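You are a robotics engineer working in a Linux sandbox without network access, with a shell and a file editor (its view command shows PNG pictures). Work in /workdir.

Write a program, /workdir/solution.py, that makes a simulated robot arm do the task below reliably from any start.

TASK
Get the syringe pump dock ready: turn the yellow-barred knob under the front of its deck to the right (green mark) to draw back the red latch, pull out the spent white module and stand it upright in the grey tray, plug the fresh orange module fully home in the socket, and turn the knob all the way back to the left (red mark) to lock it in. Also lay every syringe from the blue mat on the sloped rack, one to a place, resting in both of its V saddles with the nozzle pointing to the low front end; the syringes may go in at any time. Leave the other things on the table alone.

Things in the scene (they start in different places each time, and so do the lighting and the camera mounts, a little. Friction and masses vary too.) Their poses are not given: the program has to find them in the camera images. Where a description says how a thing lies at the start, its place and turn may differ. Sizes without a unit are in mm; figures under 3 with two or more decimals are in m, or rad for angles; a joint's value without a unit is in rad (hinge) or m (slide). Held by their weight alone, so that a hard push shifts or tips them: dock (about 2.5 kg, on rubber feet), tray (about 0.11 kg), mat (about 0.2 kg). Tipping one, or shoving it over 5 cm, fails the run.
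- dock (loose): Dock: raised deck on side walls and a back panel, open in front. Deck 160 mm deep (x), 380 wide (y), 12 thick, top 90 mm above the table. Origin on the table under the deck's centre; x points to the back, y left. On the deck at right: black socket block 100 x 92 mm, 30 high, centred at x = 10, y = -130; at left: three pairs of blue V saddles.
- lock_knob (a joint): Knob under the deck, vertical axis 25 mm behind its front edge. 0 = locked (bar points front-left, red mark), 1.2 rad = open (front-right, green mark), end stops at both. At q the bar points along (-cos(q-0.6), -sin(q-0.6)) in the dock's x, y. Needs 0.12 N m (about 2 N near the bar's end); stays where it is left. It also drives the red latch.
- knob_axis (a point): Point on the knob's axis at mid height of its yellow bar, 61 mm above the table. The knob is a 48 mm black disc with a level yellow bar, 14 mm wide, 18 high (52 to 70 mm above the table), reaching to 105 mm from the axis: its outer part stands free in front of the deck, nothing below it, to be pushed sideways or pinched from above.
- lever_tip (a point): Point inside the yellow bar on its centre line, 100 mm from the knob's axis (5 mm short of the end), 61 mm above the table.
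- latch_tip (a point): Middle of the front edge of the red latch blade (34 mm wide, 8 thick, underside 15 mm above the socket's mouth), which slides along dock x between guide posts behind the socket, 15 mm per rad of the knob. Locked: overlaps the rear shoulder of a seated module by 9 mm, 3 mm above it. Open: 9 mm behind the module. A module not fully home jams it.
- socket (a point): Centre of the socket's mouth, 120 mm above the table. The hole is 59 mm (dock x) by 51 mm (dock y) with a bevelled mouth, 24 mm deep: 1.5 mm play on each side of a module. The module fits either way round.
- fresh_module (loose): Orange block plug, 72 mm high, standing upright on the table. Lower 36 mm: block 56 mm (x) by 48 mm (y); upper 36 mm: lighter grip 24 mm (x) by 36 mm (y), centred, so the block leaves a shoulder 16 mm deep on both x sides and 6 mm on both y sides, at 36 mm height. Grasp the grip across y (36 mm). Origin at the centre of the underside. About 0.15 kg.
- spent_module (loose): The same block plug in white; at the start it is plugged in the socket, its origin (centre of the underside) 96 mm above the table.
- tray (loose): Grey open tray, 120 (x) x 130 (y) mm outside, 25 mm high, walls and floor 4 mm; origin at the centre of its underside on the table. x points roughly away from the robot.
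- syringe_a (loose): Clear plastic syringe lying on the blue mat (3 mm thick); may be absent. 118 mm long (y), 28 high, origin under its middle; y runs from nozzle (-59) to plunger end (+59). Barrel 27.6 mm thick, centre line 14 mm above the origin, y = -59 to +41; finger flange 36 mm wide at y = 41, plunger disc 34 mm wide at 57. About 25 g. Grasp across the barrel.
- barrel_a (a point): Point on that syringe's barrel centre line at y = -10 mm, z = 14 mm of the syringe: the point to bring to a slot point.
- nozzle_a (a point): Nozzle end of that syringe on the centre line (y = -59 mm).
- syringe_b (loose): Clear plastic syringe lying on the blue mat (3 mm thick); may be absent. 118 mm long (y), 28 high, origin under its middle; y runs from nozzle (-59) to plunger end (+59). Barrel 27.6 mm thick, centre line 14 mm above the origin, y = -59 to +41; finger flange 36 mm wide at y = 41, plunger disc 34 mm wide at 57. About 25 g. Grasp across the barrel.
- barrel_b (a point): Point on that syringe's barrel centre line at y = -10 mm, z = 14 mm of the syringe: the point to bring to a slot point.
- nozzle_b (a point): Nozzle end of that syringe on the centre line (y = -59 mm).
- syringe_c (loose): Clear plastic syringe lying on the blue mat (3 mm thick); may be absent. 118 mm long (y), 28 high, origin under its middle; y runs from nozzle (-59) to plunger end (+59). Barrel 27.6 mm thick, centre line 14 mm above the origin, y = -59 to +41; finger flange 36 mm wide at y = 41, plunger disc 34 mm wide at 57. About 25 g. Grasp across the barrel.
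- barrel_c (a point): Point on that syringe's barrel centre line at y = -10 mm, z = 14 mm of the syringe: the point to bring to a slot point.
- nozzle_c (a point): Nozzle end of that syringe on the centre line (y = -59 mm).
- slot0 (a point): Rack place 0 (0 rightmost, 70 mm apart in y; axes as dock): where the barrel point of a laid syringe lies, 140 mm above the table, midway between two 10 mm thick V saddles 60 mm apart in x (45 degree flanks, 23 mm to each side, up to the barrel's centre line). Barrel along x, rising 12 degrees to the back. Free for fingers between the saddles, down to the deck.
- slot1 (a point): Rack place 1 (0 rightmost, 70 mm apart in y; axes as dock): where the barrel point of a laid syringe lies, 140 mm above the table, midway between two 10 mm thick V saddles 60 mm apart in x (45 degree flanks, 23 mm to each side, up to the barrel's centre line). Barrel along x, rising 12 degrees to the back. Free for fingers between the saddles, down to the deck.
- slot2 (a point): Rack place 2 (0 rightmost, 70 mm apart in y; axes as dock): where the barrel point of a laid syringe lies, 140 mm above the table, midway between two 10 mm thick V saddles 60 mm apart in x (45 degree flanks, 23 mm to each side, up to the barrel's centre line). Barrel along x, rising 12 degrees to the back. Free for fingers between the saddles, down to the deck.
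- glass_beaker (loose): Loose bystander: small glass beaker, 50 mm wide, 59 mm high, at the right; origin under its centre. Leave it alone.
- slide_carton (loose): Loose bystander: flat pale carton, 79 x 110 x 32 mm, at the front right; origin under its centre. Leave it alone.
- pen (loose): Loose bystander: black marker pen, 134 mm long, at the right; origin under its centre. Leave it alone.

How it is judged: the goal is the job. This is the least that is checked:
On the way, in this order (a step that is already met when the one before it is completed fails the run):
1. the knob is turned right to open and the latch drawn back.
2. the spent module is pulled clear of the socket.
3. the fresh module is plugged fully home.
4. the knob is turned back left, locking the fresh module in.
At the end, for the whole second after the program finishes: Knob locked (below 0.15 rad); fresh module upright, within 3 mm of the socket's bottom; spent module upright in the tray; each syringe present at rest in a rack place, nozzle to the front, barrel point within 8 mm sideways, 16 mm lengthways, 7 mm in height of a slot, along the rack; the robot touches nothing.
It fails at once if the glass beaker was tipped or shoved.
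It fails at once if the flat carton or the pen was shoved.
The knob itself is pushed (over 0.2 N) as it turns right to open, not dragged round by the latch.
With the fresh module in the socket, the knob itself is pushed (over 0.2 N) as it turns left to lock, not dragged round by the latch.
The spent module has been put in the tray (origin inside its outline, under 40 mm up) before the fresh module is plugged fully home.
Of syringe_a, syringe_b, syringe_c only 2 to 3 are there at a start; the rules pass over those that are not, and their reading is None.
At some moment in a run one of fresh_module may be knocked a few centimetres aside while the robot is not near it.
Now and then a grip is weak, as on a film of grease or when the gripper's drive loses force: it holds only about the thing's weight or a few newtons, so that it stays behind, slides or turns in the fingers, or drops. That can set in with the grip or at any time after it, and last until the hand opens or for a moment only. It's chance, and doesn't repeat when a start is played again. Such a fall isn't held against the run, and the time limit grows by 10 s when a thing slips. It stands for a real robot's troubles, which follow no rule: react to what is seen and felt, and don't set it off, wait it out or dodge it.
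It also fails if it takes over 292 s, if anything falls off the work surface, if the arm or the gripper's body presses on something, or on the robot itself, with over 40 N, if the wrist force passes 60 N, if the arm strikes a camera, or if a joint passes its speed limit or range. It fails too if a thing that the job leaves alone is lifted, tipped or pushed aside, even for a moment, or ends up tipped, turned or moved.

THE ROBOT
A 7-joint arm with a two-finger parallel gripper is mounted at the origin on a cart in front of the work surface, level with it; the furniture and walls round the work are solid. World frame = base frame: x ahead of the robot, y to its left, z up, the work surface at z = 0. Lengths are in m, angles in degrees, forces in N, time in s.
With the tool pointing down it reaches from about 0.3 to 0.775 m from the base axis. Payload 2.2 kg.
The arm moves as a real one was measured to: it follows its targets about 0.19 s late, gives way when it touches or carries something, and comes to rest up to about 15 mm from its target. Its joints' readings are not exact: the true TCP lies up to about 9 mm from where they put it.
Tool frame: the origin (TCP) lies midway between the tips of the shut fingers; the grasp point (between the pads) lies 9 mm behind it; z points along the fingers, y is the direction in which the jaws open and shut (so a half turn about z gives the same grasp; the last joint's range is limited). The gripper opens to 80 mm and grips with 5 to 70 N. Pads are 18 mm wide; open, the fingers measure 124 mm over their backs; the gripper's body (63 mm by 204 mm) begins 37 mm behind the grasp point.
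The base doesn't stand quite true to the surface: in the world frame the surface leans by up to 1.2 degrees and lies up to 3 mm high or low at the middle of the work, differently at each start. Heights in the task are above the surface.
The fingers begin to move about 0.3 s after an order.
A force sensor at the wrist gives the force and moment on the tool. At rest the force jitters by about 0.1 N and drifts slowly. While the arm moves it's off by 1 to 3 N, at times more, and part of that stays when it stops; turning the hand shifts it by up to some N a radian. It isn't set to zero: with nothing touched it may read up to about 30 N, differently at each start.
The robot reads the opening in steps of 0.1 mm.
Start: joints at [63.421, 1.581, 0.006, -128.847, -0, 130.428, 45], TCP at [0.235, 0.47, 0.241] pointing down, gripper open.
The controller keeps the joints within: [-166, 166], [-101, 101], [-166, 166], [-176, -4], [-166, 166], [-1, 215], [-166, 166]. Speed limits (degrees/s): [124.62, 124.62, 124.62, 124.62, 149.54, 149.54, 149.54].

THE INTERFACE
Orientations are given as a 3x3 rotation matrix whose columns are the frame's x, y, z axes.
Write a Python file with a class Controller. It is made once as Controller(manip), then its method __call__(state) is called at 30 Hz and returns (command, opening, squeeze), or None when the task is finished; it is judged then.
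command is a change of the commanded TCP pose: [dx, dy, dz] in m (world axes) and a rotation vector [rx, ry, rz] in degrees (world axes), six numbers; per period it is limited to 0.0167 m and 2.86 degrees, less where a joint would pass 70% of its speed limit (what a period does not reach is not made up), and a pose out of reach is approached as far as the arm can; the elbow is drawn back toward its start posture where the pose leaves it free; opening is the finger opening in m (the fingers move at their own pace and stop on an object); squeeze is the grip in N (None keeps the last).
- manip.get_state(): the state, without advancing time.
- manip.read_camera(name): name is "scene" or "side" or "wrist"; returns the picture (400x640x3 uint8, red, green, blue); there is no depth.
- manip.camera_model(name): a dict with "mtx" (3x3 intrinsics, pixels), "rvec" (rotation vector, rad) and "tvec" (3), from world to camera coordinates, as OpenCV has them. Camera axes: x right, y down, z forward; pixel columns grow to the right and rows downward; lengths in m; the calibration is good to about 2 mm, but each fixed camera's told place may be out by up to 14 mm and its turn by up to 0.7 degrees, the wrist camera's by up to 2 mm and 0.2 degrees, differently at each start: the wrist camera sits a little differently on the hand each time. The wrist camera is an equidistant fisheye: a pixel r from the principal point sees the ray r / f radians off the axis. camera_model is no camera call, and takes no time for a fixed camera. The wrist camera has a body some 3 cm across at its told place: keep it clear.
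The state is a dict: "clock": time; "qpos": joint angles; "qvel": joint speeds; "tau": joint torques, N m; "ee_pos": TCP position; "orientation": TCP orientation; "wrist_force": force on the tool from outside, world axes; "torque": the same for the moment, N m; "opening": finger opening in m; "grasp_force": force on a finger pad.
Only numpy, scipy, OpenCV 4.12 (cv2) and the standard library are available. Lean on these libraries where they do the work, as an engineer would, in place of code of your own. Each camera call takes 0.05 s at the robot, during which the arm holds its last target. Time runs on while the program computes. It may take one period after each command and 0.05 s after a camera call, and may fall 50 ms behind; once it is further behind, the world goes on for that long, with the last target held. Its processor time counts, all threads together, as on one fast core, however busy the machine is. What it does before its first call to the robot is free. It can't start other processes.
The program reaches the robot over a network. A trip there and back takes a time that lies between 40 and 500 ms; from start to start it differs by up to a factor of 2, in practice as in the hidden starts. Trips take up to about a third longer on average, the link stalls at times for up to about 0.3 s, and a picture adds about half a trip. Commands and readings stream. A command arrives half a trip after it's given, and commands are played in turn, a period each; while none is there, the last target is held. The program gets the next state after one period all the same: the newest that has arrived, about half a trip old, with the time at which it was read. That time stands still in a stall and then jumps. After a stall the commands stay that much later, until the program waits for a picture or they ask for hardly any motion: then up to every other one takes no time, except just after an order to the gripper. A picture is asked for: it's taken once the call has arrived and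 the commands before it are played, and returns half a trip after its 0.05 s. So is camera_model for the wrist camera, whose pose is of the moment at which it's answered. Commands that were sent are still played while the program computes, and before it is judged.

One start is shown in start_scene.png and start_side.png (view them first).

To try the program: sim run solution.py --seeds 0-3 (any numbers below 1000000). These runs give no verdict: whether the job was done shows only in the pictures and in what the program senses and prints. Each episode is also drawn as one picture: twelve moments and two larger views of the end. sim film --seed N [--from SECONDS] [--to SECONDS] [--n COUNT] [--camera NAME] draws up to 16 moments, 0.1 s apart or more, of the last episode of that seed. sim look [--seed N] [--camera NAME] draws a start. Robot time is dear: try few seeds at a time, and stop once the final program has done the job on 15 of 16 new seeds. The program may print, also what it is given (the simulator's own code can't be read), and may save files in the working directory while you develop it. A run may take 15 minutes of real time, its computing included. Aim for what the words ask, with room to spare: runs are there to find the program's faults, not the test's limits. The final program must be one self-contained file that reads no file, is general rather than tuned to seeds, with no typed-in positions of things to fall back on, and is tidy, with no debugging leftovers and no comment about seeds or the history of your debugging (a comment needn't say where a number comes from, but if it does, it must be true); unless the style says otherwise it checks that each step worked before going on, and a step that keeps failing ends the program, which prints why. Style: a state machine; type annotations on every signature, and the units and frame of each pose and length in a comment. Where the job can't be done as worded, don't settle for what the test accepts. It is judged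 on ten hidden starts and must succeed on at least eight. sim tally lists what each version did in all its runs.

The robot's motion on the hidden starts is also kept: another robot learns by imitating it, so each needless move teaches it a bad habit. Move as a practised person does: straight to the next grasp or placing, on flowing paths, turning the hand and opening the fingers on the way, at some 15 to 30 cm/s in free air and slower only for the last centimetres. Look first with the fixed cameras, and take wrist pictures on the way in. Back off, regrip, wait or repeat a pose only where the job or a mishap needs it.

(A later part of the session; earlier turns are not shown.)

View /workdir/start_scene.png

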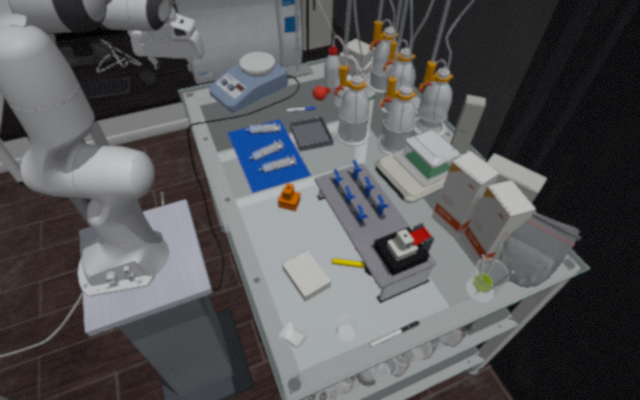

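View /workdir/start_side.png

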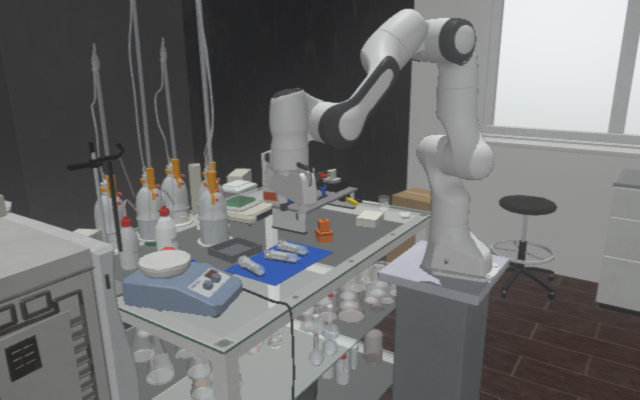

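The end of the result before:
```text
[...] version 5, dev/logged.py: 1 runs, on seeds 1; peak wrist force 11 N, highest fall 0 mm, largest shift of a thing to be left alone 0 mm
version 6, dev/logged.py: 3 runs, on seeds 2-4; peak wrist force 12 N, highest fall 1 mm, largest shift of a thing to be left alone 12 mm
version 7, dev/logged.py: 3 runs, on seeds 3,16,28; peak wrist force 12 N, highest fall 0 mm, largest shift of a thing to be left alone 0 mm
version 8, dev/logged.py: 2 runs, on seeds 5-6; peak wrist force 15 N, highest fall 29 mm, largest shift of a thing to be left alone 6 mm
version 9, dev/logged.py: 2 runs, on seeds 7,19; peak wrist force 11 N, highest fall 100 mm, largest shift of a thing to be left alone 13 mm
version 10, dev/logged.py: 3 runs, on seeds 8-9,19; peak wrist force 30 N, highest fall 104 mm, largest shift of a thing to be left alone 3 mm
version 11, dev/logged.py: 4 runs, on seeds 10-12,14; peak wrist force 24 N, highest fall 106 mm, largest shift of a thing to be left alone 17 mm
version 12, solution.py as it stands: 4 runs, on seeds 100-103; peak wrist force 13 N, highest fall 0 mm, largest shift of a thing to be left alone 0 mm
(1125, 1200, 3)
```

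```bash
cd /workdir && sim run dev/logged.py --seeds 102,103 2>&1 | tail -80; cat dev/q.py
```

```text
seed 102: ran (70.01 s, 0.99 s of it while the program computed)
  peaks (forces smoothed over 0.04 s; joint_speed as a share of its limit): {'wrist_N': 7.78, 'joint_speed': 0.51}
  printed:
      0.0 s  SURVEY
      4.5 s  OPEN_KNOB
      7.7 s  PICK_SPENT
     11.5 s  STOW_SPENT
           spent module [ -6.57   1.05   9.37  -1.17  -1.16 164.25] knob 1.24
     18.5 s  PICK_FRESH
     24.3 s  PLUG_FRESH
           fresh module [-2.03  1.49 -0.18  0.15  0.38  0.15] knob 1.24
     33.4 s  LOCK_KNOB
     38.0 s  PICK_SYRINGE
     43.4 s  LAY_SYRINGE
           syringe 3 [-0.34  0.12  1.31  0.95 -1.   -0.28] knob 0.03
     48.2 s  PICK_SYRINGE
     53.0 s  LAY_SYRINGE
           syringe 2 [-0.57  0.02  1.49  0.43 -0.92 -0.28] knob 0.03
     57.4 s  PICK_SYRINGE
     61.9 s  LAY_SYRINGE
           syringe 1 [ 0.6   0.82  4.53  0.52 -1.08  0.23] knob 0.03
     67.1 s  INSPECT
           syringe 1 [ 1.29  0.43  2.75  0.53  0.67 -0.22] knob 0.03
           syringe 2 [-1.77  1.23  3.24 -0.04  1.11 -0.63] knob 0.03
           syringe 3 [-0.18  0.27  1.24  0.84  0.51 -0.58] knob 0.03
     68.4 s  DONE
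    log /workdir/data/run_224188331_5149.pkl
seed 103: ran (66.6 s, 1.59 s of it while the program computed)
  peaks (forces smoothed over 0.04 s; joint_speed as a share of its limit): {'wrist_N': 10.05, 'joint_speed': 0.51}
  printed:
      0.0 s  SURVEY
      5.2 s  OPEN_KNOB
      8.5 s  PICK_SPENT
     12.4 s  STOW_SPENT
           spent module [ -5.43   1.14   8.57   0.27  -0.24 164.16] knob 1.18
     19.6 s  PICK_FRESH
     24.2 s  PLUG_FRESH
           fresh module [  -0.56   -0.82   -0.02   -2.05    0.19 -178.95] knob 1.18
     33.2 s  LOCK_KNOB
     37.0 s  dock: the knob stopped at 0.25 rad
     37.0 s  RECOVER
     39.4 s  LOCK_KNOB
     42.3 s  PICK_SYRINGE
     48.0 s  LAY_SYRINGE
           syringe 1 [-0.53  0.11  1.08  1.52 -1.18 -0.37] knob 0.05
     52.8 s  PICK_SYRINGE
     58.4 s  LAY_SYRINGE
           syringe 2 [ 1.2   0.32  1.62 -1.14 -0.62 -0.34] knob 0.05
     63.4 s  INSPECT
           syringe 1 [-0.39 -0.07  1.72  1.42 -0.61  0.39] knob 0.05
           syringe 2 [ 1.06  0.01  2.44 -0.74 -0.45 -0.18] knob 0.05
     65.1 s  DONE
    log /workdir/data/run_224188968_5150.pkl
seed 102 drawn, picture: /workdir/pics/film_29_102.png
seed 103 drawn, picture: /workdir/pics/film_29_103.png
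2 run
exec(open('dev/rv.py').read().split("if __name__")[0])
L=load(sys.argv[1]); T=L['T']; t0,t1=map(float,sys.argv[2:4])
for r in T[(T[:,0]>t0)&(T[:,0]<t1)][::int(sys.argv[4])]: print('%.2f'%r[0],np.round(r[1:4]*1e3),np.round(r[4:7]),np.round(r[7:10]*1e3),np.round(r[10:13]),'q',np.round(r[25:32]),'F',np.round(r[19:22],1),'%.0f %.0f'%(r[22]*1e3,r[23]))
```

```bash
cd /workdir && export OMP_NUM_THREADS=1; python3 dev/q.py 224188968 26.5 43 4; python3 dev/q.py 224188331 27.5 38.5 4
```

```bash
cd /workdir && export OMP_NUM_THREADS=1; python3 dev/rv.py 224188331 | head -80
```

```text
26.52 [ 542. -164.  327.] [109.   1.  -0.] [ 520. -131.  325.] [131.   2.  -1.] q [ -13.   -4.   -2. -122.    0.  121. -101.] F [ 1.3  0.3 -1.2] 36 60
26.65 [ 550. -176.  327.] [100.   0.  -0.] [ 528. -144.  325.] [122.   1.  -2.] q [ -13.   -1.   -2. -120.    0.  121.  -93.] F [ 1.2  1.4 -1.2] 36 60
26.79 [ 559. -189.  327.] [91.  0. -0.] [ 537. -157.  325.] [113.   1.  -2.] q [ -14.    1.   -2. -117.    0.  120.  -84.] F [ 1.4  1.5 -1. ] 36 60
26.93 [ 567. -201.  327.] [82.  0. -0.] [ 545. -170.  325.] [104.   1.  -2.] q [ -14.    3.   -3. -115.    0.  119.  -76.] F [ 1.9 -0.2 -1.3] 36 60
27.05 [ 575. -213.  327.] [73. -0. -0.] [ 552. -182.  325.] [96.  1. -2.] q [ -15.    4.   -3. -112.    0.  119.  -69.] F [ 2.  -0.5 -1.4] 36 60
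27.19 [ 583. -226.  327.] [64. -0. -1.] [ 560. -196.  325.] [86.  1. -2.] q [ -15.    7.   -4. -110.    0.  118.  -61.] F [ 2.2 -0.7 -1.3] 36 60
27.32 [ 591. -238.  327.] [55. -0. -1.] [ 567. -208.  325.] [78.  1. -2.] q [ -16.    8.   -5. -107.    0.  117.  -53.] F [ 2.2 -1.4 -1.1] 36 60
27.44 [ 599. -250.  327.] [46. -1. -1.] [ 575. -220.  326.] [69.  1. -2.] q [ -16.   10.   -5. -105.    0.  117.  -46.] F [ 2.2 -0.7 -1.6] 36 60
27.59 [ 607. -263.  327.] [37. -1. -1.] [ 584. -234.  326.] [59.  0. -2.] q [ -16.   13.   -6. -102.    1.  116.  -37.] F [ 1.1 -0.7 -1.6] 36 60
27.71 [ 614. -274.  326.] [29. -1. -1.] [ 590. -245.  326.] [51. -0. -2.] q [-16.  14.  -7. -99.   1. 115. -30.] F [ 1.6 -0.5 -2.1] 36 60
27.86 [ 620. -283.  318.] [22. -1. -1.] [ 599. -258.  326.] [41. -0. -2.] q [-16.  17.  -8. -96.   2. 115. -21.] F [ 2.3 -1.7 -2.2] 36 60
27.99 [ 626. -292.  302.] [16. -1. -1.] [ 607. -270.  325.] [33. -1. -2.] q [-17.  19.  -8. -93.   2. 114. -13.] F [ 2.  -2.4 -1.4] 36 60
28.12 [ 631. -299.  280.] [11. -1. -1.] [ 614. -280.  319.] [26. -1. -2.] q [-17.  21.  -9. -91.   3. 114.  -7.] F [ 1.5 -2.9 -1.2] 36 60
28.25 [ 633. -303.  254.] [ 8. -1. -1.] [ 618. -287.  308.] [19. -1. -2.] q [-17.  23.  -9. -89.   3. 114.  -1.] F [ 1.5 -2.2 -0.4] 36 60
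28.39 [ 634. -304.  231.] [ 7. -1. -1.] [ 621. -294.  287.] [14. -1. -1.] q [-18.  26.  -9. -88.   4. 115.   4.] F [ 2.1 -2.9 -1.7] 36 60
28.52 [ 634. -304.  216.] [ 7. -1. -1.] [ 626. -299.  262.] [10. -0. -1.] q [-18.  28.  -9. -88.   4. 117.   7.] F [ 2.6 -1.9 -1.9] 36 60
28.66 [ 634. -304.  202.] [ 7. -1. -1.] [ 630. -303.  236.] [ 9. -0. -2.] q [-18.  30.  -9. -88.   4. 120.   9.] F [ 2.1 -2.3 -1.8] 36 60
28.78 [ 634. -304.  197.] [ 7. -1. -1.] [ 632. -305.  218.] [ 8. -0. -2.] q [-18.  32.  -9. -88.   4. 121.   9.] F [ 1.3 -1.8 -1.6] 36 60
28.92 [ 634. -304.  197.] [ 7. -1. -1.] [ 633. -305.  205.] [ 8. -0. -2.] q [-19.  33.  -9. -89.   4. 123.   9.] F [ 1.6 -2.4 -1.7] 36 60
29.05 [ 634. -304.  197.] [ 7. -1. -1.] [ 634. -305.  197.] [ 8. -0. -1.] q [-19.  34.  -8. -89.   4. 124.  10.] F [ 1.3 -2.4 -2.1] 36 60
29.36 [ 634. -304.  196.] [ 7. -1. -1.] [ 635. -305.  195.] [ 7. -1. -1.] q [-20.  34.  -7. -89.   4. 124.  10.] F [-0.2 -0.   0.4] 36 60
29.49 [ 634. -303.  193.] [ 7. -1. -1.] [ 635. -305.  195.] [ 7. -1. -1.] q [-20.  34.  -7. -89.   4. 124.  10.] F [-0.3 -0.   0.7] 36 60
29.62 [ 634. -303.  190.] [ 7. -1. -1.] [ 635. -304.  195.] [ 7. -1. -1.] q [-20.  34.  -7. -89.   4. 124.  10.] F [-0.1 -0.   0.7] 36 60
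29.76 [ 634. -303.  187.] [ 7. -1. -1.] [ 636. -303.  194.] [ 7. -1. -1.] q [-20.  34.  -6. -89.   4. 124.  10.] F [-0.  -0.2  1. ] 36 60
29.89 [ 634. -303.  185.] [ 7. -1. -1.] [ 635. -302.  191.] [ 7. -1. -1.] q [-20.  34.  -6. -90.   4. 125.  10.] F [-0.1 -0.3  1. ] 36 60
30.02 [ 634. -303.  184.] [ 7. -1. -1.] [ 634. -302.  189.] [ 7. -1. -1.] q [-21.  34.  -6. -90.   4. 125.  11.] F [-0.2 -0.4  0.5] 36 60
30.15 [ 635. -303.  182.] [ 7. -1. -1.] [ 634. -302.  187.] [ 7. -1. -1.] q [-21.  34.  -6. -90.   4. 125.  11.] F [-0.2 -0.2  0.4] 36 60
30.27 [ 635. -303.  180.] [ 7. -1. -1.] [ 634. -302.  186.] [ 7. -1. -1.] q [-21.  34.  -5. -90.   4. 125.  11.] F [-0.3 -0.1  0.3] 36 60
30.43 [ 635. -303.  179.] [ 7. -1. -1.] [ 634. -302.  184.] [ 7. -1. -1.] q [-21.  34.  -5. -90.   4. 126.  11.] F [-0.4  0.   0.8] 36 60
30.56 [ 635. -303.  177.] [ 7. -1. -1.] [ 634. -302.  182.] [ 7. -1. -1.] q [-21.  34.  -5. -90.   3. 126.  11.] F [-0.2 -0.1  0.7] 36 60
30.69 [ 635. -303.  176.] [ 7. -1. -1.] [ 635. -302.  181.] [ 7. -1. -1.] q [-21.  34.  -5. -90.   3. 126.  11.] F [-0.1  0.1  0.6] 36 60
30.82 [ 635. -303.  174.] [ 7. -1. -1.] [ 635. -302.  179.] [ 7. -1. -1.] q [-22.  35.  -5. -90.   3. 126.  11.] F [-0.1  0.1  0.7] 36 60
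30.96 [ 635. -303.  173.] [ 7. -1. -1.] [ 635. -303.  178.] [ 7. -1. -1.] q [-22.  35.  -4. -90.   3. 126.  11.] F [ 0.1 -0.1  0.6] 36 60
31.08 [ 635. -303.  171.] [ 7. -1. -1.] [ 635. -303.  176.] [ 7. -1. -1.] q [-22.  35.  -4. -90.   3. 126.  11.] F [-0.3 -0.   0.7] 36 60
31.23 [ 635. -303.  170.] [ 7. -1. -1.] [ 635. -303.  175.] [ 7. -1. -1.] q [-22.  35.  -4. -90.   2. 127.  11.] F [-0.3  0.2  0.8] 36 60
31.36 [ 635. -303.  167.] [ 7. -1. -1.] [ 635. -303.  173.] [ 7. -1. -1.] q [-22.  35.  -4. -90.   2. 127.  11.] F [0.1 0.3 0.7] 36 60
31.48 [ 635. -303.  162.] [ 7. -1. -1.] [ 635. -303.  172.] [ 7. -1. -1.] q [-22.  35.  -4. -90.   2. 127.  12.] F [-0.1  0.3  0.7] 36 60
31.62 [ 635. -303.  157.] [ 7. -1. -1.] [ 635. -303.  169.] [ 7. -1. -1.] q [-22.  35.  -4. -90.   2. 127.  12.] F [-0.3  0.1  0.7] 36 60
31.75 [ 635. -303.  153.] [ 7. -1. -1.] [ 635. -303.  165.] [ 7. -1. -1.] q [-23.  36.  -4. -91.   2. 128.  12.] F [ 0.2 -0.2  1.1] 36 60
31.89 [ 635. -303.  148.] [ 7. -1. -1.] [ 635. -303.  160.] [ 7. -1. -1.] q [-23.  36.  -3. -91.   2. 128.  12.] F [-0.2 -0.3  0.6] 36 60
32.02 [ 635. -303.  143.] [ 7. -1. -1.] [ 635. -303.  155.] [ 7. -1. -1.] q [-23.  37.  -3. -91.   2. 129.  12.] F [0.  0.3 0.6] 36 60
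32.16 [ 636. -304.  139.] [ 7. -1. -1.] [ 636. -303.  153.] [ 7. -1. -1.] q [-23.  37.  -3. -91.   2. 129.  12.] F [-1.1  0.4  4.9] 36 60
32.28 [ 636. -304.  134.] [ 7. -1. -1.] [ 635. -303.  153.] [ 7. -1. -1.] q [-23.  37.  -3. -91.   2. 129.  12.] F [-1.2  0.6  6.4] 36 60
32.42 [ 636. -304.  153.] [ 7. -1. -1.] [ 636. -303.  153.] [ 7. -1. -1.] q [-23.  37.  -3. -91.   2. 129.  12.] F [-1.7  0.8  8.3] 36 60
32.56 [ 636. -304.  153.] [ 7. -1. -1.] [ 636. -303.  153.] [ 7. -1. -1.] q [-23.  37.  -3. -91.   2. 129.  12.] F [-2.4  1.1 10.9] 36 60
32.68 [ 636. -304.  153.] [ 7. -1. -1.] [ 636. -303.  153.] [ 7. -1. -1.] q [-23.  37.  -3. -91.   2. 129.  12.] F [-1.4  0.5  5.5] 36 60
32.83 [ 636. -304.  153.] [ 7. -1. -1.] [ 636. -303.  153.] [ 7. -1. -1.] q [-23.  37.  -3. -91.   1. 129.  12.] F [-0.2  0.1  3. ] 37 0
32.96 [ 636. -304.  153.] [ 7. -1. -1.] [ 636. -304.  153.] [ 7. -1. -1.] q [-23.  37.  -3. -91.   1. 129.  12.] F [-0.1  0.1  1.6] 48 0
33.28 [ 636. -304.  156.] [ 7. -1. -1.] [ 636. -304.  153.] [ 7. -1. -1.] q [-23.  37.  -2. -91.   1. 129.  12.] F [-0.2  0.   1.8] 56 0
33.42 [ 635. -303.  168.] [ 7. -1. -1.] [ 636. -304.  153.] [ 7. -1. -1.] q [-23.  37.  -2. -91.   1. 129.  12.] F [-0.2  0.1  1.9] 56 0
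33.55 [ 635. -303.  183.] [ 7. -1. -1.] [ 636. -304.  154.] [ 7. -1. -1.] q [-23.  37.  -2. -91.   1. 129.  12.] F [-0.3  0.2  1.5] 56 0
33.67 [ 629. -305.  191.] [ 8. -1. -1.] [ 638. -304.  160.] [ 7. -2. -2.] q [-24.  36.  -2. -90.   1. 129.  12.] F [-0.1  0.1  1.1] 56 0
33.81 [ 615. -311.  198.] [12. -1. -1.] [ 640. -305.  173.] [ 7. -2. -2.] q [-24.  35.  -2. -90.   1. 128.  12.] F [-0.3 -0.7  1.5] 56 0
33.95 [ 593. -320.  202.] [17. -1. -1.] [ 638. -307.  186.] [ 8. -2. -2.] q [-24.  34.  -2. -90.   1. 127.  11.] F [0.2 0.8 2.2] 56 0
34.08 [ 569. -330.  203.] [24. -1. -1.] [ 630. -314.  195.] [11. -2. -2.] q [-25.  33.  -2. -91.   1. 127.   8.] F [1.4 0.6 2.3] 46 0
34.22 [ 550. -338.  195.] [29. -1. -1.] [ 610. -324.  198.] [16. -2. -2.] q [-27.  30.  -1. -94.   0. 127.   1.] F [1.  1.3 2.2] 34 0
34.35 [ 533. -344.  178.] [33. -1. -1.] [ 585. -336.  199.] [21. -1. -1.] q [-29.  28.  -1. -98.   0. 127.  -6.] F [0.  1.4 1.7] 30 0
34.48 [ 520. -350.  152.] [36. -1. -2.] [ 562. -346.  195.] [26. -1. -1.] q [ -32.   26.   -0. -102.    0.  129.  -13.] F [0.1 1.  2.5] 30 0
34.61 [ 514. -352.  124.] [38. -1. -2.] [ 544. -351.  181.] [30. -1. -1.] q [ -33.   25.    0. -105.    0.  132.  -18.] F [0.4 0.3 2.6] 30 0
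34.75 [ 513. -353.  105.] [38. -1. -2.] [ 527. -354.  157.] [34. -1. -1.] q [ -34.   25.    1. -109.    0.  136.  -23.] F [0.4 0.7 2.5] 30 0
34.88 [ 513. -353.   90.] [38. -1. -2.] [ 516. -353.  132.] [36. -1. -1.] q [ -35.   26.    1. -112.    0.  140.  -25.] F [-0.6  0.5  3.3] 30 0
35.01 [ 513. -353.   76.] [38. -1. -2.] [ 513. -352.  111.] [37. -1. -1.] q [ -35.   28.    1. -113.   -0.  142.  -26.] F [0.3 0.2 1.5] 30 0
35.15 [ 513. -353.   63.] [38. -1. -2.] [ 513. -351.   95.] [37. -1. -1.] q [ -35.   30.    1. -113.   -0.  144.  -26.] F [-0.   0.4  1.3] 30 0
35.28 [ 513. -352.   60.] [38. -1. -2.] [ 512. -350.   82.] [37. -1. -1.] q [ -35.   31.    1. -113.   -0.  145.  -26.] F [0.7 0.8 1.7] 30 0
35.42 [ 510. -350.   60.] [36. -1. -2.] [ 512. -350.   71.] [37. -1. -1.] q [ -35.   32.    1. -113.   -0.  146.  -27.] F [0.8 0.4 1.8] 30 0
35.54 [ 506. -342.   59.] [32. -1. -1.] [ 512. -349.   64.] [38. -1. -1.] q [ -35.   33.    1. -113.   -0.  147.  -27.] F [0.5 0.3 1.3] 30 0
35.68 [ 500. -332.   58.] [26. -1. -1.] [ 511. -349.   62.] [37. -1. -1.] q [ -35.   33.    1. -113.   -0.  147.  -27.] F [0.2 0.6 1.8] 30 0
35.82 [ 497. -321.   57.] [20. -1. -1.] [ 510. -348.   60.] [34. -1. -1.] q [ -35.   33.    1. -113.   -0.  148.  -24.] F [ 0.6 -0.1  2.6] 30 0
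35.95 [ 495. -309.   56.] [14. -1. -1.] [ 508. -343.   56.] [30. -1. -2.] q [ -34.   33.    0. -114.   -0.  149.  -19.] F [ 0.8 -1.5  2.5] 30 1
36.08 [ 495. -297.   55.] [ 8. -1. -1.] [ 505. -335.   54.] [24. -1. -2.] q [ -32.   33.   -1. -116.    1.  150.  -13.] F [ 1.  -1.9  2.7] 30 1
36.22 [ 497. -286.   54.] [ 3. -1. -1.] [ 502. -324.   53.] [18. -1. -2.] q [ -31.   32.   -2. -118.    1.  151.   -7.] F [-1.5 -2.2  2.3] 30 1
36.35 [ 499. -278.   53.] [-1. -2. -1.] [ 500. -312.   52.] [13. -1. -1.] q [ -29.   31.   -3. -119.    2.  152.   -1.] F [-1.7 -2.6  2.2] 30 1
36.48 [ 501. -273.   53.] [-4. -2. -1.] [ 500. -300.   51.] [ 7. -1. -1.] q [ -27.   31.   -4. -120.    3.  152.    5.] F [-2.2 -1.7  2.8] 30 1
36.62 [ 503. -269.   53.] [-5. -2. -1.] [ 501. -290.   51.] [ 2. -1. -1.] q [ -25.   30.   -5. -121.    4.  152.   11.] F [-3.1 -2.3  2.9] 30 1
36.75 [ 504. -267.   52.] [-5. -2. -1.] [ 502. -283.   51.] [-1. -1. -1.] q [ -24.   30.   -5. -122.    4.  152.   14.] F [-3.1 -1.7  2.6] 30 1
37.05 [ 504. -277.   52.] [-3. -1. -1.] [ 504. -276.   51.] [-3. -1. -1.] q [ -23.   30.   -5. -122.    4.  152.   17.] F [-3.9 -1.9  3.1] 30 1
37.20 [ 504. -277.   62.] [-3. -1. -1.] [ 504. -276.   51.] [-4. -1. -1.] q [ -23.   30.   -5. -122.    4.  152.   18.] F [-2.9 -1.6  3.2] 30 1
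37.33 [ 504. -277.   76.] [-3. -1. -1.] [ 504. -276.   51.] [-4. -1. -1.] q [ -23.   30.   -5. -122.    4.  152.   18.] F [-0.5 -0.1  1.9] 30 0
37.46 [ 504. -277.   88.] [-3. -1. -1.] [ 505. -277.   53.] [-4. -1. -1.] q [ -23.   30.   -5. -122.    4.  152.   18.] F [-0.6  0.4  1.1] 30 0
37.59 [ 504. -277.   91.] [-3. -1. -1.] [ 508. -278.   61.] [-4. -1. -1.] q [ -23.   29.   -5. -122.    4.  152.   18.] F [-0.3 -0.6  1.5] 30 0
37.73 [ 504. -277.   91.] [-3. -1. -1.] [ 511. -278.   75.] [-3. -2. -1.] q [ -23.   27.   -5. -122.    4.  151.   18.] F [ 0.2 -0.2  1.6] 30 0
37.87 [ 504. -277.   91.] [-3. -1. -1.] [ 512. -278.   86.] [-3. -2. -1.] q [ -23.   26.   -5. -122.    4.  150.   18.] F [-0.1  0.4  2.5] 30 0
38.00 [ 504. -277.   91.] [-3. -1. -1.] [ 513. -279.   90.] [-3. -2. -1.] q [ -23.   25.   -5. -122.    3.  149.   18.] F [0. 0. 0.] 30 0
38.12 [ 504. -276.   99.] [-3. -1. -1.] [ 512. -279.   89.] [-3. -2. -1.] q [ -23.   25.   -5. -122.    3.  149.   18.] F [ 0.1 -0.1 -0.7] 30 0
38.27 [ 504. -274.  117.] [-3. -1. -1.] [ 511. -279.   89.] [-3. -2. -1.] q [ -23.   25.   -5. -122.    3.  149.   18.] F [-0.2  0.  -0.8] 30 0
38.40 [ 505. -266.  142.] [-1. -1. -1.] [ 511. -279.   90.] [-3. -2. -1.] q [ -23.   25.   -5. -122.    3.  149.   18.] F [-0.2  0.  -1.2] 30 0
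38.53 [ 506. -253.  160.] [ 2. -1. -1.] [ 511. -278.  100.] [-3. -1. -1.] q [ -23.   24.   -5. -122.    3.  148.   18.] F [ 0.3 -0.4 -1.8] 30 0
38.67 [ 508. -241.  167.] [ 5. -1. -1.] [ 514. -273.  120.] [-2. -1. -1.] q [ -23.   22.   -5. -122.    2.  145.   18.] F [ 0.3 -0.8 -1.5] 30 0
38.79 [ 508. -236.  168.] [ 7. -1. -1.] [ 518. -264.  145.] [ 0. -2. -1.] q [ -23.   19.   -4. -122.    1.  143.   17.] F [0.  0.2 0.1] 30 0
38.93 [ 508. -235.  168.] [ 7. -1. -1.] [ 521. -250.  163.] [ 3. -2. -1.] q [ -23.   16.   -2. -123.    1.  142.   16.] F [-0.1  0.6  1.1] 30 0
39.07 [ 508. -235.  168.] [ 7. -1. -1.] [ 520. -240.  168.] [ 5. -3. -1.] q [ -23.   15.   -1. -124.    1.  142.   15.] F [0.3 0.6 0.1] 30 0
39.20 [ 508. -235.  168.] [ 7. -1. -1.] [ 518. -237.  167.] [ 6. -2. -1.] q [ -23.   14.   -1. -125.    1.  142.   14.] F [ 0.2  0.6 -0.2] 30 0
39.52 [ 508. -240.  168.] [ 6. -1. -1.] [ 516. -236.  166.] [ 6. -2. -1.] q [ -23.   14.   -1. -125.    1.  142.   14.] F [ 0.2 -0.3  0. ] 30 0
39.66 [ 505. -253.  163.] [ 5. -1. -1.] [ 516. -236.  166.] [ 6. -2. -1.] q [ -23.   14.   -1. -125.    1.  142.   14.] F [ 0.1 -0.3 -0.1] 30 0
39.79 [ 502. -269.  148.] [ 3. -1. -1.] [ 515. -239.  166.] [ 6. -2. -1.] q [ -24.   14.   -1. -125.    1.  142.   14.] F [ 0.4 -0.   0. ] 30 0
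39.92 [ 500. -280.  124.] [ 2. -1. -1.] [ 510. -248.  165.] [ 5. -2. -1.] q [ -24.   14.   -2. -125.    1.  142.   14.] F [0.5 0.3 0.4] 30 0
40.05 [ 499. -283.  103.] [ 1. -1. -1.] [ 502. -262.  157.] [ 3. -1. -1.] q [ -25.   15.   -2. -125.    1.  142.   14.] F [-0.2  0.2  0.9] 30 0
40.19 [ 499. -283.   89.] [ 1. -1. -1.] [ 496. -275.  138.] [ 2. -1. -1.] q [ -27.   18.   -2. -125.    1.  144.   14.] F [-0.8 -1.5  1.9] 30 0
40.33 [ 499. -283.   75.] [ 1. -1. -1.] [ 493. -280.  114.] [ 1. -1. -1.] q [ -27.   21.   -2. -125.    1.  147.   14.] F [-1.3 -1.5 -1.2] 30 0
40.45 [ 499. -283.   61.] [ 1. -1. -1.] [ 493. -280.   95.] [ 1. -1. -1.] q [ -27.   23.   -2. -125.    1.  149.   14.] F [-0.2 -1.  -1.4] 30 0
40.59 [ 499. -283.   56.] [ 1. -1. -1.] [ 494. -280.   80.] [ 1. -1. -1.] q [ -27.   25.   -2. -124.    1.  150.   14.] F [ 0.4 -0.3 -0.3] 30 0
40.73 [ 500. -281.   56.] [ 0. -2. -1.] [ 496. -281.   68.] [ 1. -1. -1.] q [ -27.   27.   -2. -124.    1.  152.   14.] F [ 0.  -0.4  0.1] 30 0
40.84 [ 501. -277.   55.] [-2. -2. -1.] [ 498. -281.   61.] [ 1. -1. -1.] q [ -27.   28.   -2. -123.    1.  152.   14.] F [ 0.2 -0.3 -0.6] 30 0
40.98 [ 502. -273.   55.] [-4. -2. -1.] [ 499. -282.   58.] [ 1. -1. -1.] q [ -27.   28.   -2. -123.    1.  152.   14.] F [-0.2 -0.1 -0.2] 30 0
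41.12 [ 504. -271.   55.] [-5. -2. -1.] [ 501. -280.   58.] [-0. -1. -1.] q [ -27.   28.   -2. -123.    2.  153.   15.] F [-0.1 -0.7 -0.3] 30 0
41.26 [ 505. -268.   55.] [-5. -2. -1.] [ 502. -277.   58.] [-2. -1. -1.] q [ -27.   28.   -2. -123.    2.  153.   17.] F [-0.  -0.7 -0.4] 30 0
41.38 [ 506. -266.   55.] [-5. -2. -1.] [ 504. -275.   58.] [-3. -1. -0.] q [ -27.   28.   -2. -123.    2.  153.   18.] F [-1.2 -0.7 -0. ] 30 1
41.52 [ 507. -264.   55.] [-5. -2. -1.] [ 504. -275.   58.] [-4. -1. -0.] q [ -27.   28.   -2. -123.    2.  153.   19.] F [-2.4 -1.9  0. ] 30 1
41.66 [ 508. -262.   55.] [-5. -2. -1.] [ 504. -274.   58.] [-4. -1. -0.] q [ -27.   28.   -2. -123.    2.  153.   19.] F [-2.9 -2.2  0.2] 30 1
41.79 [ 509. -260.   55.] [-5. -2. -1.] [ 505. -273.   58.] [-4. -1. -0.] q [ -27.   28.   -2. -123.    2.  153.   20.] F [-3.2 -1.9  0.3] 30 1
41.92 [ 511. -258.   55.] [-5. -2. -1.] [ 506. -271.   58.] [-4. -1. -0.] q [ -26.   28.   -2. -123.    2.  153.   20.] F [-3.6 -1.9  0.5] 30 1
42.06 [ 512. -257.   55.] [-5. -2. -1.] [ 507. -269.   58.] [-5. -1. -0.] q [ -26.   28.   -2. -123.    2.  153.   20.] F [-4.  -1.4  0.5] 30 1
42.40 [ 512. -257.   56.] [-5. -2. -1.] [ 510. -264.   58.] [-5. -1. -0.] q [ -26.   28.   -1. -123.    2.  153.   21.] F [-3.7 -1.5  0.5] 30 1
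42.53 [ 509. -260.   66.] [-5. -2. -1.] [ 510. -263.   58.] [-5. -1. -0.] q [ -26.   28.   -1. -123.    2.  153.   21.] F [-3.9 -1.3  0.6] 30 1
42.66 [ 505. -265.   79.] [-5. -2. -1.] [ 510. -263.   58.] [-5. -1. -0.] q [ -26.   28.   -1. -123.    2.  153.   21.] F [-3.7 -1.5  0.5] 30 1
42.80 [ 503. -264.   87.] [-6. -2. -1.] [ 510. -264.   59.] [-5. -1. -0.] q [ -26.   28.   -1. -123.    2.  153.   21.] F [-2.4 -1.2 -1.5] 30 0
42.93 [ 500. -252.   92.] [-7. -2. -1.] [ 513. -266.   68.] [-5. -2. -1.] q [ -26.   27.   -1. -123.    2.  152.   21.] F [-0.  -0.2 -1.2] 30 0
27.52 [ 597. -295.  191.] [-2. -1. -0.] [ 594. -294.  191.] [-2. -1.  0.] q [ -19.   27.   -8. -100.    5.  128.   17.] F [0.1 0.1 0.3] 36 60
27.66 [ 597. -295.  187.] [-2. -1. -0.] [ 594. -294.  191.] [-2. -1.  0.] q [ -20.   27.   -8. -100.    5.  128.   17.] F [ 0.1 -0.   0.6] 36 60
27.79 [ 597. -295.  184.] [-2. -1. -0.] [ 594. -294.  190.] [-2. -1.  0.] q [ -20.   27.   -8. -100.    5.  128.   17.] F [-0.  -0.1  0.8] 36 60
27.93 [ 597. -295.  181.] [-2. -1. -0.] [ 595. -293.  188.] [-2. -1.  1.] q [ -20.   28.   -7. -100.    5.  128.   18.] F [ 0.2 -0.1  0.6] 36 60
28.06 [ 597. -295.  180.] [-2. -1. -0.] [ 596. -293.  185.] [-2. -1.  1.] q [ -20.   28.   -7. -100.    5.  128.   18.] F [0.4 0.2 0.8] 36 60
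28.19 [ 597. -295.  178.] [-2. -1. -0.] [ 597. -293.  182.] [-2. -1.  1.] q [ -20.   28.   -7. -100.    5.  129.   18.] F [-0.   0.2  0.9] 36 60
28.32 [ 597. -295.  177.] [-2. -1. -0.] [ 597. -294.  180.] [-2. -1.  1.] q [ -21.   28.   -6. -100.    5.  129.   18.] F [-0.2 -0.1  0.5] 36 60
28.46 [ 597. -295.  175.] [-2. -1. -0.] [ 598. -294.  178.] [-2. -1.  0.] q [ -21.   29.   -6. -100.    5.  129.   18.] F [ 0.  -0.1  0.6] 36 60
28.58 [ 597. -295.  173.] [-2. -1. -0.] [ 598. -295.  177.] [-2. -1.  0.] q [ -21.   29.   -6. -100.    5.  130.   18.] F [-0.2 -0.1  0.8] 36 60
28.72 [ 597. -295.  172.] [-2. -1. -0.] [ 598. -295.  176.] [-2. -1.  0.] q [ -21.   29.   -6. -100.    4.  130.   18.] F [-0.1 -0.2  1.1] 36 60
28.86 [ 597. -295.  171.] [-2. -1. -0.] [ 599. -295.  175.] [-2. -1. -0.] q [ -22.   29.   -5. -100.    4.  130.   19.] F [-0.  -0.   0.6] 36 60
28.99 [ 597. -295.  169.] [-2. -1. -0.] [ 599. -295.  173.] [-2. -1. -0.] q [ -22.   29.   -5. -100.    4.  130.   19.] F [ 0.4 -0.4  0.6] 36 60
29.12 [ 597. -295.  167.] [-2. -1. -0.] [ 599. -296.  172.] [-2. -1. -0.] q [ -22.   29.   -5. -100.    4.  130.   19.] F [ 0.4 -0.2  0.6] 36 60
29.26 [ 597. -295.  166.] [-2. -1. -0.] [ 599. -296.  172.] [-2. -1. -0.] q [ -22.   29.   -5. -100.    3.  131.   19.] F [0.  0.  2.2] 36 60
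29.38 [ 597. -295.  165.] [-2. -1. -0.] [ 599. -296.  171.] [-2. -1. -0.] q [ -22.   29.   -5. -100.    3.  131.   19.] F [-0.3  0.1  2.7] 36 60
29.52 [ 597. -295.  165.] [-2. -1. -0.] [ 599. -296.  171.] [-2. -1. -0.] q [ -22.   29.   -4. -100.    3.  131.   19.] F [-0.5  0.2  3.5] 36 60
29.66 [ 597. -295.  165.] [-2. -1. -0.] [ 600. -296.  171.] [-2. -1. -0.] q [ -23.   29.   -4. -100.    3.  131.   19.] F [-0.6  0.3  4.4] 36 60
29.79 [ 597. -295.  165.] [-2. -1. -0.] [ 600. -296.  171.] [-2. -1. -0.] q [ -23.   29.   -4. -100.    3.  131.   19.] F [-0.7  0.3  5.1] 36 60
29.93 [ 597. -295.  165.] [-2. -1. -0.] [ 600. -296.  171.] [-2. -1. -0.] q [ -23.   29.   -4. -100.    3.  131.   19.] F [-0.9  0.4  5.8] 36 60
30.05 [ 597. -295.  166.] [-2. -1. -0.] [ 600. -296.  171.] [-2. -1. -0.] q [ -23.   29.   -4. -100.    3.  131.   19.] F [-0.9  0.4  6.2] 36 60
30.18 [ 597. -295.  167.] [-2. -1. -0.] [ 600. -296.  171.] [-2. -1. -0.] q [ -23.   29.   -4. -100.    3.  131.   19.] F [-0.8  0.3  5.9] 36 60
30.32 [ 597. -295.  167.] [-2. -1. -0.] [ 600. -296.  171.] [-2. -1. -0.] q [ -23.   29.   -3. -100.    3.  131.   19.] F [-0.5  0.2  5.5] 36 60
30.46 [ 597. -295.  167.] [-2. -1. -0.] [ 599. -296.  171.] [-2. -1. -0.] q [ -23.   29.   -3. -100.    2.  131.   20.] F [-0.1  0.   5. ] 36 60
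30.58 [ 597. -295.  167.] [-2. -1. -0.] [ 599. -296.  171.] [-2. -1. -0.] q [ -24.   29.   -3. -100.    2.  131.   20.] F [ 0.3 -0.2  4.7] 36 60
30.73 [ 597. -296.  167.] [-2. -1. -0.] [ 599. -296.  171.] [-2. -1. -0.] q [ -24.   29.   -3. -100.    2.  131.   20.] F [ 0.6 -0.2  4.5] 36 60
30.86 [ 598. -296.  167.] [-2. -1. -0.] [ 599. -296.  171.] [-2. -1. -0.] q [ -24.   29.   -3. -100.    2.  131.   20.] F [ 0.9 -0.3  4.4] 36 60
30.99 [ 598. -295.  167.] [-2. -1. -0.] [ 599. -296.  171.] [-2. -1. -0.] q [ -24.   29.   -3. -100.    2.  131.   20.] F [ 0.8 -0.3  4.4] 36 60
31.12 [ 598. -295.  167.] [-2. -1. -0.] [ 599. -296.  171.] [-2. -1. -0.] q [ -24.   29.   -3. -100.    2.  131.   20.] F [ 0.8 -0.3  4.4] 36 60
31.25 [ 598. -294.  167.] [-2. -1. -0.] [ 599. -296.  171.] [-2. -1. -0.] q [ -24.   29.   -3. -100.    2.  131.   20.] F [ 0.7 -0.5  4.6] 36 60
31.39 [ 598. -294.  167.] [-2. -1. -0.] [ 599. -296.  171.] [-2. -1. -0.] q [ -24.   29.   -3. -100.    2.  131.   20.] F [ 0.7 -0.7  4.5] 36 60
31.52 [ 597. -294.  167.] [-2. -1. -0.] [ 598. -295.  171.] [-2. -1. -0.] q [ -24.   29.   -2. -101.    2.  131.   20.] F [ 0.8 -0.6  3.8] 36 60
31.65 [ 597. -294.  165.] [-2. -1. -0.] [ 596. -293.  167.] [-2. -1. -0.] q [ -24.   29.   -2. -101.    2.  131.   20.] F [ 1.3 -0.1  0.7] 36 60
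31.79 [ 597. -294.  160.] [-2. -1. -0.] [ 596. -293.  166.] [-2. -1. -0.] q [ -24.   29.   -2. -101.    2.  131.   20.] F [ 1.5 -1.2  1.2] 36 60
31.92 [ 597. -294.  155.] [-2. -1. -0.] [ 596. -293.  166.] [-2. -1. -0.] q [ -24.   29.   -2. -101.    2.  131.   20.] F [ 1.7 -1.   1.4] 36 60
32.06 [ 598. -294.  151.] [-2. -1. -0.] [ 595. -293.  164.] [-2. -1. -0.] q [ -24.   29.   -2. -102.    2.  132.   20.] F [ 2.3 -1.2  1.6] 36 60
32.18 [ 598. -294.  146.] [-2. -1. -0.] [ 595. -293.  161.] [-2. -1. -0.] q [ -24.   29.   -2. -102.    2.  133.   20.] F [ 2.6 -1.4  1.6] 36 60
32.33 [ 598. -294.  141.] [-2. -1. -0.] [ 595. -293.  157.] [-2. -1. -0.] q [ -24.   30.   -2. -102.    2.  133.   20.] F [ 2.4 -1.7  1.7] 36 60
32.46 [ 598. -294.  137.] [-2. -1. -0.] [ 596. -293.  152.] [-2. -1. -0.] q [ -24.   30.   -2. -102.    2.  134.   20.] F [ 2.8 -1.3  1.3] 36 60
32.59 [ 598. -294.  132.] [-2. -1. -0.] [ 596. -293.  148.] [-2. -1. -0.] q [ -25.   30.   -2. -102.    2.  134.   20.] F [ 1.9 -0.8  5.5] 36 60
32.73 [ 598. -294.  148.] [-2. -1. -0.] [ 596. -293.  148.] [-2. -1. -0.] q [ -25.   30.   -2. -102.    2.  134.   20.] F [-0.5  0.1  8.5] 36 60
32.86 [ 598. -294.  148.] [-2. -1. -0.] [ 596. -293.  148.] [-2. -2. -0.] q [ -25.   30.   -2. -102.    1.  134.   20.] F [0.  0.  7.4] 36 60
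32.99 [ 598. -294.  148.] [-2. -1. -0.] [ 596. -293.  148.] [-2. -2. -0.] q [ -25.   30.   -2. -102.    1.  134.   20.] F [0.  0.  3.4] 36 60
33.12 [ 598. -294.  148.] [-2. -1. -0.] [ 596. -293.  148.] [-2. -1. -0.] q [ -25.   30.   -2. -102.    1.  134.   20.] F [0.  0.  2.3] 42 0
33.26 [ 598. -294.  149.] [-2. -1. -0.] [ 596. -293.  148.] [-2. -1. -0.] q [ -25.   30.   -2. -102.    1.  134.   20.] F [ 0.1 -0.1  2. ] 54 0
33.58 [ 598. -294.  156.] [-2. -1. -0.] [ 596. -293.  148.] [-2. -1. -0.] q [ -25.   30.   -2. -102.    1.  134.   20.] F [ 0.  -0.1  2. ] 56 0
33.72 [ 597. -294.  171.] [-2. -1. -0.] [ 596. -293.  148.] [-2. -1. -0.] q [ -25.   30.   -2. -102.    1.  134.   20.] F [ 0.1 -0.2  1.9] 56 0
33.85 [ 595. -294.  182.] [-2. -1. -0.] [ 597. -293.  152.] [-2. -2. -1.] q [ -25.   30.   -1. -102.    1.  134.   20.] F [-0.2 -0.3  1.2] 56 0
33.98 [ 585. -297.  190.] [ 1. -1. -0.] [ 598. -293.  163.] [-2. -2. -1.] q [ -25.   29.   -1. -102.    1.  133.   20.] F [-0.2 -0.2  1.2] 56 0
34.12 [ 567. -301.  195.] [ 6. -1. -0.] [ 597. -294.  177.] [-2. -2. -1.] q [ -25.   28.   -1. -102.    1.  132.   20.] F [ 0.3 -0.7  1.1] 56 0
34.25 [ 542. -308.  198.] [12. -1. -0.] [ 592. -298.  187.] [ 0. -2. -1.] q [ -26.   27.   -1. -102.    1.  131.   17.] F [0.9 0.  2.4] 50 0
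34.38 [ 520. -314.  195.] [18. -1. -1.] [ 579. -304.  191.] [ 5. -2. -1.] q [ -27.   25.   -1. -104.    1.  131.   12.] F [0.9 0.5 2.7] 38 0
34.51 [ 500. -319.  183.] [23. -1. -1.] [ 555. -313.  193.] [11. -1. -1.] q [ -29.   23.   -0. -107.    1.  131.    5.] F [1.2 0.2 2.8] 31 0
34.64 [ 485. -323.  162.] [28. -1. -1.] [ 530. -320.  192.] [16. -1. -0.] q [ -31.   20.    0. -111.    1.  132.   -3.] F [-0.1 -0.5  2.4] 30 0
34.77 [ 474. -325.  134.] [30. -1. -1.] [ 509. -325.  183.] [21. -1. -0.] q [ -33.   19.    0. -115.    1.  134.   -9.] F [ 0.1 -0.9  2.8] 30 0
34.92 [ 471. -326.  110.] [31. -1. -1.] [ 491. -327.  162.] [26. -1. -0.] q [ -34.   18.    1. -119.    0.  138.  -15.] F [ 0.5 -1.   2.5] 30 0
35.04 [ 471. -326.   94.] [31. -1. -1.] [ 478. -327.  140.] [28. -1. -0.] q [ -35.   19.    1. -122.    0.  142.  -18.] F [-1.4 -0.5  1.4] 30 0
35.18 [ 471. -326.   79.] [31. -1. -1.] [ 471. -326.  115.] [30. -1. -0.] q [ -35.   21.    1. -123.    0.  145.  -20.] F [-0.4 -0.2  0.6] 30 0
35.32 [ 471. -326.   65.] [31. -1. -1.] [ 470. -324.   97.] [30. -1. -0.] q [ -35.   23.    1. -123.    0.  147.  -20.] F [-0.6 -0.2  1.2] 30 0
35.44 [ 471. -326.   57.] [31. -1. -1.] [ 470. -323.   84.] [30. -1. -0.] q [ -35.   25.    1. -123.    0.  149.  -20.] F [-0.6 -0.5  1.7] 30 0
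35.58 [ 470. -325.   56.] [31. -1. -1.] [ 469. -323.   70.] [31. -1. -0.] q [ -35.   27.    1. -123.    0.  151.  -20.] F [0.4 0.2 1.9] 30 0
35.72 [ 467. -320.   56.] [28. -1. -1.] [ 468. -323.   61.] [31. -1. -0.] q [ -35.   28.    1. -123.    0.  152.  -21.] F [ 0.4 -0.8  1.6] 30 0
35.84 [ 462. -310.   55.] [22. -1. -1.] [ 468. -322.   58.] [31. -1. -0.] q [ -35.   28.    1. -123.    0.  152.  -21.] F [-0.  -0.4  1.5] 30 0
35.98 [ 459. -299.   54.] [16. -1. -1.] [ 468. -322.   58.] [28. -1. -0.] q [ -35.   28.    1. -123.    0.  152.  -18.] F [ 0.1 -0.4  2.1] 30 0
36.11 [ 457. -287.   53.] [10. -1. -0.] [ 466. -317.   54.] [24. -1. -0.] q [ -35.   28.    0. -124.    0.  153.  -14.] F [-0.5 -0.3  2.4] 30 0
36.24 [ 458. -275.   52.] [ 4. -1. -0.] [ 465. -308.   51.] [19. -0. -1.] q [ -33.   28.   -1. -126.    1.  154.   -8.] F [-0.9 -2.1  3.4] 30 1
36.38 [ 460. -263.   51.] [-1. -1. -0.] [ 463. -297.   49.] [13. -0. -1.] q [ -31.   27.   -2. -127.    1.  155.   -1.] F [-1.4 -2.6  3. ] 30 1
36.52 [ 463. -253.   50.] [-7. -1. -0.] [ 462. -285.   49.] [ 7. -0. -1.] q [ -29.   27.   -3. -128.    2.  155.    5.] F [-1.2 -3.1  3.8] 30 1
36.64 [ 467. -246.   50.] [-11.  -1.  -0.] [ 463. -274.   48.] [ 1. -0. -0.] q [ -27.   26.   -4. -129.    3.  156.   11.] F [-1.6 -3.3  2.6] 30 1
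36.78 [ 470. -241.   49.] [-13.  -1.  -0.] [ 465. -262.   48.] [-5. -0. -0.] q [ -24.   26.   -5. -130.    4.  156.   18.] F [-2.6 -2.9  3.8] 30 1
36.92 [ 471. -238.   49.] [-14.  -1.  -0.] [ 468. -254.   47.] [-9. -0. -0.] q [ -23.   26.   -5. -130.    4.  156.   22.] F [-2.6 -2.3  3.8] 30 1
37.05 [ 473. -237.   49.] [-14.  -1.  -0.] [ 470. -249.   47.] [-11.  -0.  -0.] q [ -22.   26.   -5. -130.    4.  156.   25.] F [-2.7 -1.9  3.2] 30 1
37.17 [ 474. -235.   49.] [-14.  -1.  -0.] [ 471. -246.   47.] [-12.  -0.  -0.] q [ -22.   26.   -5. -130.    4.  156.   26.] F [-3.  -1.5  3.2] 30 1
37.32 [ 476. -233.   49.] [-14.  -1.  -0.] [ 472. -245.   47.] [-13.  -0.  -0.] q [ -22.   26.   -5. -130.    4.  156.   27.] F [-2.8 -1.3  3.2] 30 1
37.45 [ 477. -231.   49.] [-14.  -1.  -0.] [ 472. -244.   47.] [-13.  -0.  -0.] q [ -21.   26.   -5. -130.    4.  156.   28.] F [-2.9 -1.4  3.1] 30 1
37.58 [ 479. -229.   49.] [-14.  -1.  -0.] [ 473. -242.   47.] [-13.  -0.  -0.] q [ -21.   26.   -5. -130.    4.  156.   28.] F [-3.  -1.8  3.3] 30 1
37.71 [ 480. -228.   49.] [-14.  -1.  -0.] [ 474. -240.   47.] [-13.  -0.  -0.] q [ -21.   26.   -5. -130.    4.  156.   28.] F [-3.3 -1.8  3.4] 30 1
37.85 [ 481. -227.   50.] [-14.  -1.  -0.] [ 477. -235.   47.] [-13.  -0.  -0.] q [ -21.   26.   -5. -130.    4.  156.   29.] F [-2.9 -1.4  3.8] 30 1
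38.09 [ 479. -230.   57.] [-14.  -1.  -0.] [ 477. -234.   47.] [-13.  -0.  -0.] q [ -21.   26.   -4. -130.    4.  156.   29.] F [-2.2 -1.7  3.4] 30 2
38.23 [ 474. -234.   70.] [-14.  -1.  -0.] [ 477. -234.   47.] [-13.  -0.  -0.] q [ -21.   26.   -4. -130.    4.  156.   29.] F [-2.6 -2.1  2.3] 30 2
38.38 [ 471. -235.   80.] [-14.  -1.  -0.] [ 478. -235.   49.] [-13.  -0.  -0.] q [ -21.   25.   -4. -130.    4.  156.   29.] F [-1.9 -1.2 -0.7] 30 1
```

```text
0 t=0.0 qv=0 DOCK 0.78 [ 579.36 -150.59    0.27] [-3.56  0.09  0.34] d [-0.78 -1.34  0.27  0.34  0.1   1.43]
0 t=0.0 qv=0 TRAY 0.92 [614.1  318.37   0.18] [ 9.78 -0.01  0.14] d [ 0.46  2.39 -0.09  0.14 -0.    1.77]
0 t=0.0 qv=0 FRESH 0.85 [452.33 -47.3   -0.43] [18.28 -0.08  0.09] d [-0.89 -0.96 -0.43  0.09 -0.08  3.26]
0 t=0.0 qv=0 SYRINGE 0.87 [444.58 181.14  17.09] [-149.23    0.07   -0.02] d [ -1.35   6.78   0.09  -0.01   0.07 -13.14]
1 t=4.5 qv=6 DOCK 0.85 [ 595.03 -159.7    -0.57] [-3.17 -0.85 -0.01] d [ 2.18 -0.86 -0.83 -0.34 -0.94  0.4 ]
3 t=9.7 qv=1 DOCK 0.77 [ 595.5  -166.01   -2.63] [-2.29 -1.12 -0.17] d [ 0.79 -6.27 -2.07 -0.15 -0.27  0.87]
3 t=9.7 qv=1 SPENT 0.90 [ 598.5  -295.75   93.69] [-2.31 -0.98  0.  ] d [ 0.06  0.2  -0.25  0.17  0.14 -0.02]
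4 t=16.8 qv=5 SPENT 0.88 [617.81 303.71  60.41] [173.97   0.76   0.53] d [-0.97 -0.32 -0.24  0.15  0.46 -0.17]
4 t=16.8 qv=5 TRAY 0.62 [628.26 304.27  -1.82] [ 9.67 -0.49 -0.26] d [ 0.36 -1.   -1.32 -0.07  0.34  2.87]
5 t=18.5 qv=2 SPENT 0.86 [621.52 304.23   7.49] [174.78   1.24  -0.78] d [ 1.25  0.63 -2.59 -0.67  0.43  0.13]
6 t=18.5 qv=2 FRESH 0.83 [452.41 -47.3   -0.42] [17.96 -0.09  0.09] d [-0.73 -0.86 -0.42  0.09 -0.09  2.95]
7 t=22.6 qv=6 FRESH 0.90 [467.64 -56.98  -1.98] [20.62 -0.71  0.02] d [-0.63 -0.38  3.56  0.61  0.27  2.63]
8 t=27.5 qv=3 FRESH 0.88 [ 592.91 -294.55  136.17] [-1.41 -0.4   0.06] d [-0.07 -0.41  0.14  0.03 -0.12  0.1 ]
8 t=27.5 qv=3 DOCK 0.79 [ 594.96 -166.02   -3.35] [-2.2  -1.14 -0.27] d [-0.56 -0.02 -0.71 -0.09 -0.01  0.09]
9 t=33.4 qv=0 DOCK 0.72 [ 594.64 -165.27   -3.17] [-2.22 -0.94 -0.23] d [-0.34  0.73  0.19  0.03  0.2  -0.02]
9 t=33.4 qv=0 FRESH 0.91 [ 596.07 -293.54   93.28] [-2.07 -0.55 -0.08] d [-0.51 -0.64 -0.64  0.35  0.65  0.1 ]
11 t=41.7 qv=3 SYRINGE 0.94 [457.65 341.46  21.88] [ 0.93 -1.66  0.17] d [ 2.74 -0.24  1.86 -0.03 -3.28 -0.44]
12 t=46.5 qv=3 SYRINGE 0.88 [ 587.39 -165.48  188.42] [ -2.36 -13.58  -0.74] d [-0.33 -0.13 -0.41  0.17 -0.59 -0.05]
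12 t=46.5 qv=3 DOCK 0.80 [ 597.04 -164.74   -0.26] [-2.2  -1.   -0.15] d [ 2.42  0.61  2.87  0.08 -0.07  0.02]
13 t=48.2 qv=2 DOCK 0.75 [ 596.33 -163.8    -0.72] [-2.16 -0.77 -0.11] d [-0.76  0.91 -0.44  0.04  0.23  0.05]
13 t=48.2 qv=2 SYRINGE 0.90 [ 603.6  -163.68  142.68] [ -2.43 -13.77   0.91] d [-1.07  0.84 -1.81  0.31 -0.86 -0.11]
14 t=51.4 qv=3 SYRINGE 0.96 [436.5  263.71  20.44] [ 7.25 -1.74 -0.05] d [ 0.46 -3.89  6.78  0.11 -0.9  -0.12]
15 t=55.7 qv=3 SYRINGE 0.89 [593.43 -95.47 190.28] [ -2.63 -14.1   -0.93] d [-0.52 -0.05 -0.52  0.11 -0.53 -0.39]
15 t=55.7 qv=3 DOCK 0.83 [ 597.83 -163.66    0.34] [-2.18 -0.93 -0.02] d [ 1.51  0.2   1.04  0.09 -0.16 -0.03]
16 t=57.4 qv=1 DOCK 0.72 [ 597.53 -162.77   -0.14] [-2.13 -0.95 -0.02] d [-0.34  0.88 -0.47  0.   -0.01  0.06]
16 t=57.4 qv=1 SYRINGE 0.92 [606.68 -92.99 143.38] [ -2.42 -13.87   0.48] d [-1.15  0.71 -1.51  0.1  -1.25 -0.1 ]
17 t=60.1 qv=3 SYRINGE 0.69 [460.35 172.4   17.6 ] [-149.82   -1.02    0.38] d [ -2.04   6.8    3.41  -0.14  -1.8  -12.51]
18 t=65.4 qv=2 SYRINGE 0.85 [593.22 -23.65 194.91] [ -2.05 -14.77  -0.5 ] d [ 0.1   1.31  3.06  0.02 -2.42  0.65]
18 t=65.4 qv=2 DOCK 0.87 [ 596.68 -160.91   -0.38] [-2.21 -1.12  0.29] d [-0.92  1.83 -0.23  0.31 -0.17 -0.08]
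19 t=67.1 qv=1 DOCK 0.88 [ 595.93 -160.63   -0.59] [-2.16 -1.02  0.26] d [-0.77  0.25 -0.19 -0.02  0.1   0.04]
19 t=67.1 qv=1 SYRINGE 0.82 [608.   -20.83 146.83] [ -1.99 -14.11   0.74] d [-0.85  0.63  0.62  0.1  -0.93  0.27]
20 t=68.4 qv=1 DOCK 0.87 [ 596.91 -161.38   -0.16] [-2.17 -1.01  0.26] d [ 1.01 -0.71  0.41 -0.    0.01 -0.01]
20 t=68.4 qv=1 SYRINGE 0.83 [610.09 -22.01 145.68] [ -2.45 -12.34   0.85] d [ 0.66 -0.42 -1.78  0.01  1.75 -0.46]
trip 0 slow ticks [(0.0, 0.65), (4.3, 0.14), (9.6, 0.08), (11.5, 0.32), (18.3, 0.2), (33.3, 0.12), (37.9, 0.1), (41.4, 0.14), (48.1, 0.1), (57.2, 0.13), (59.9, 0.31), (68.3, 0.27)]
```

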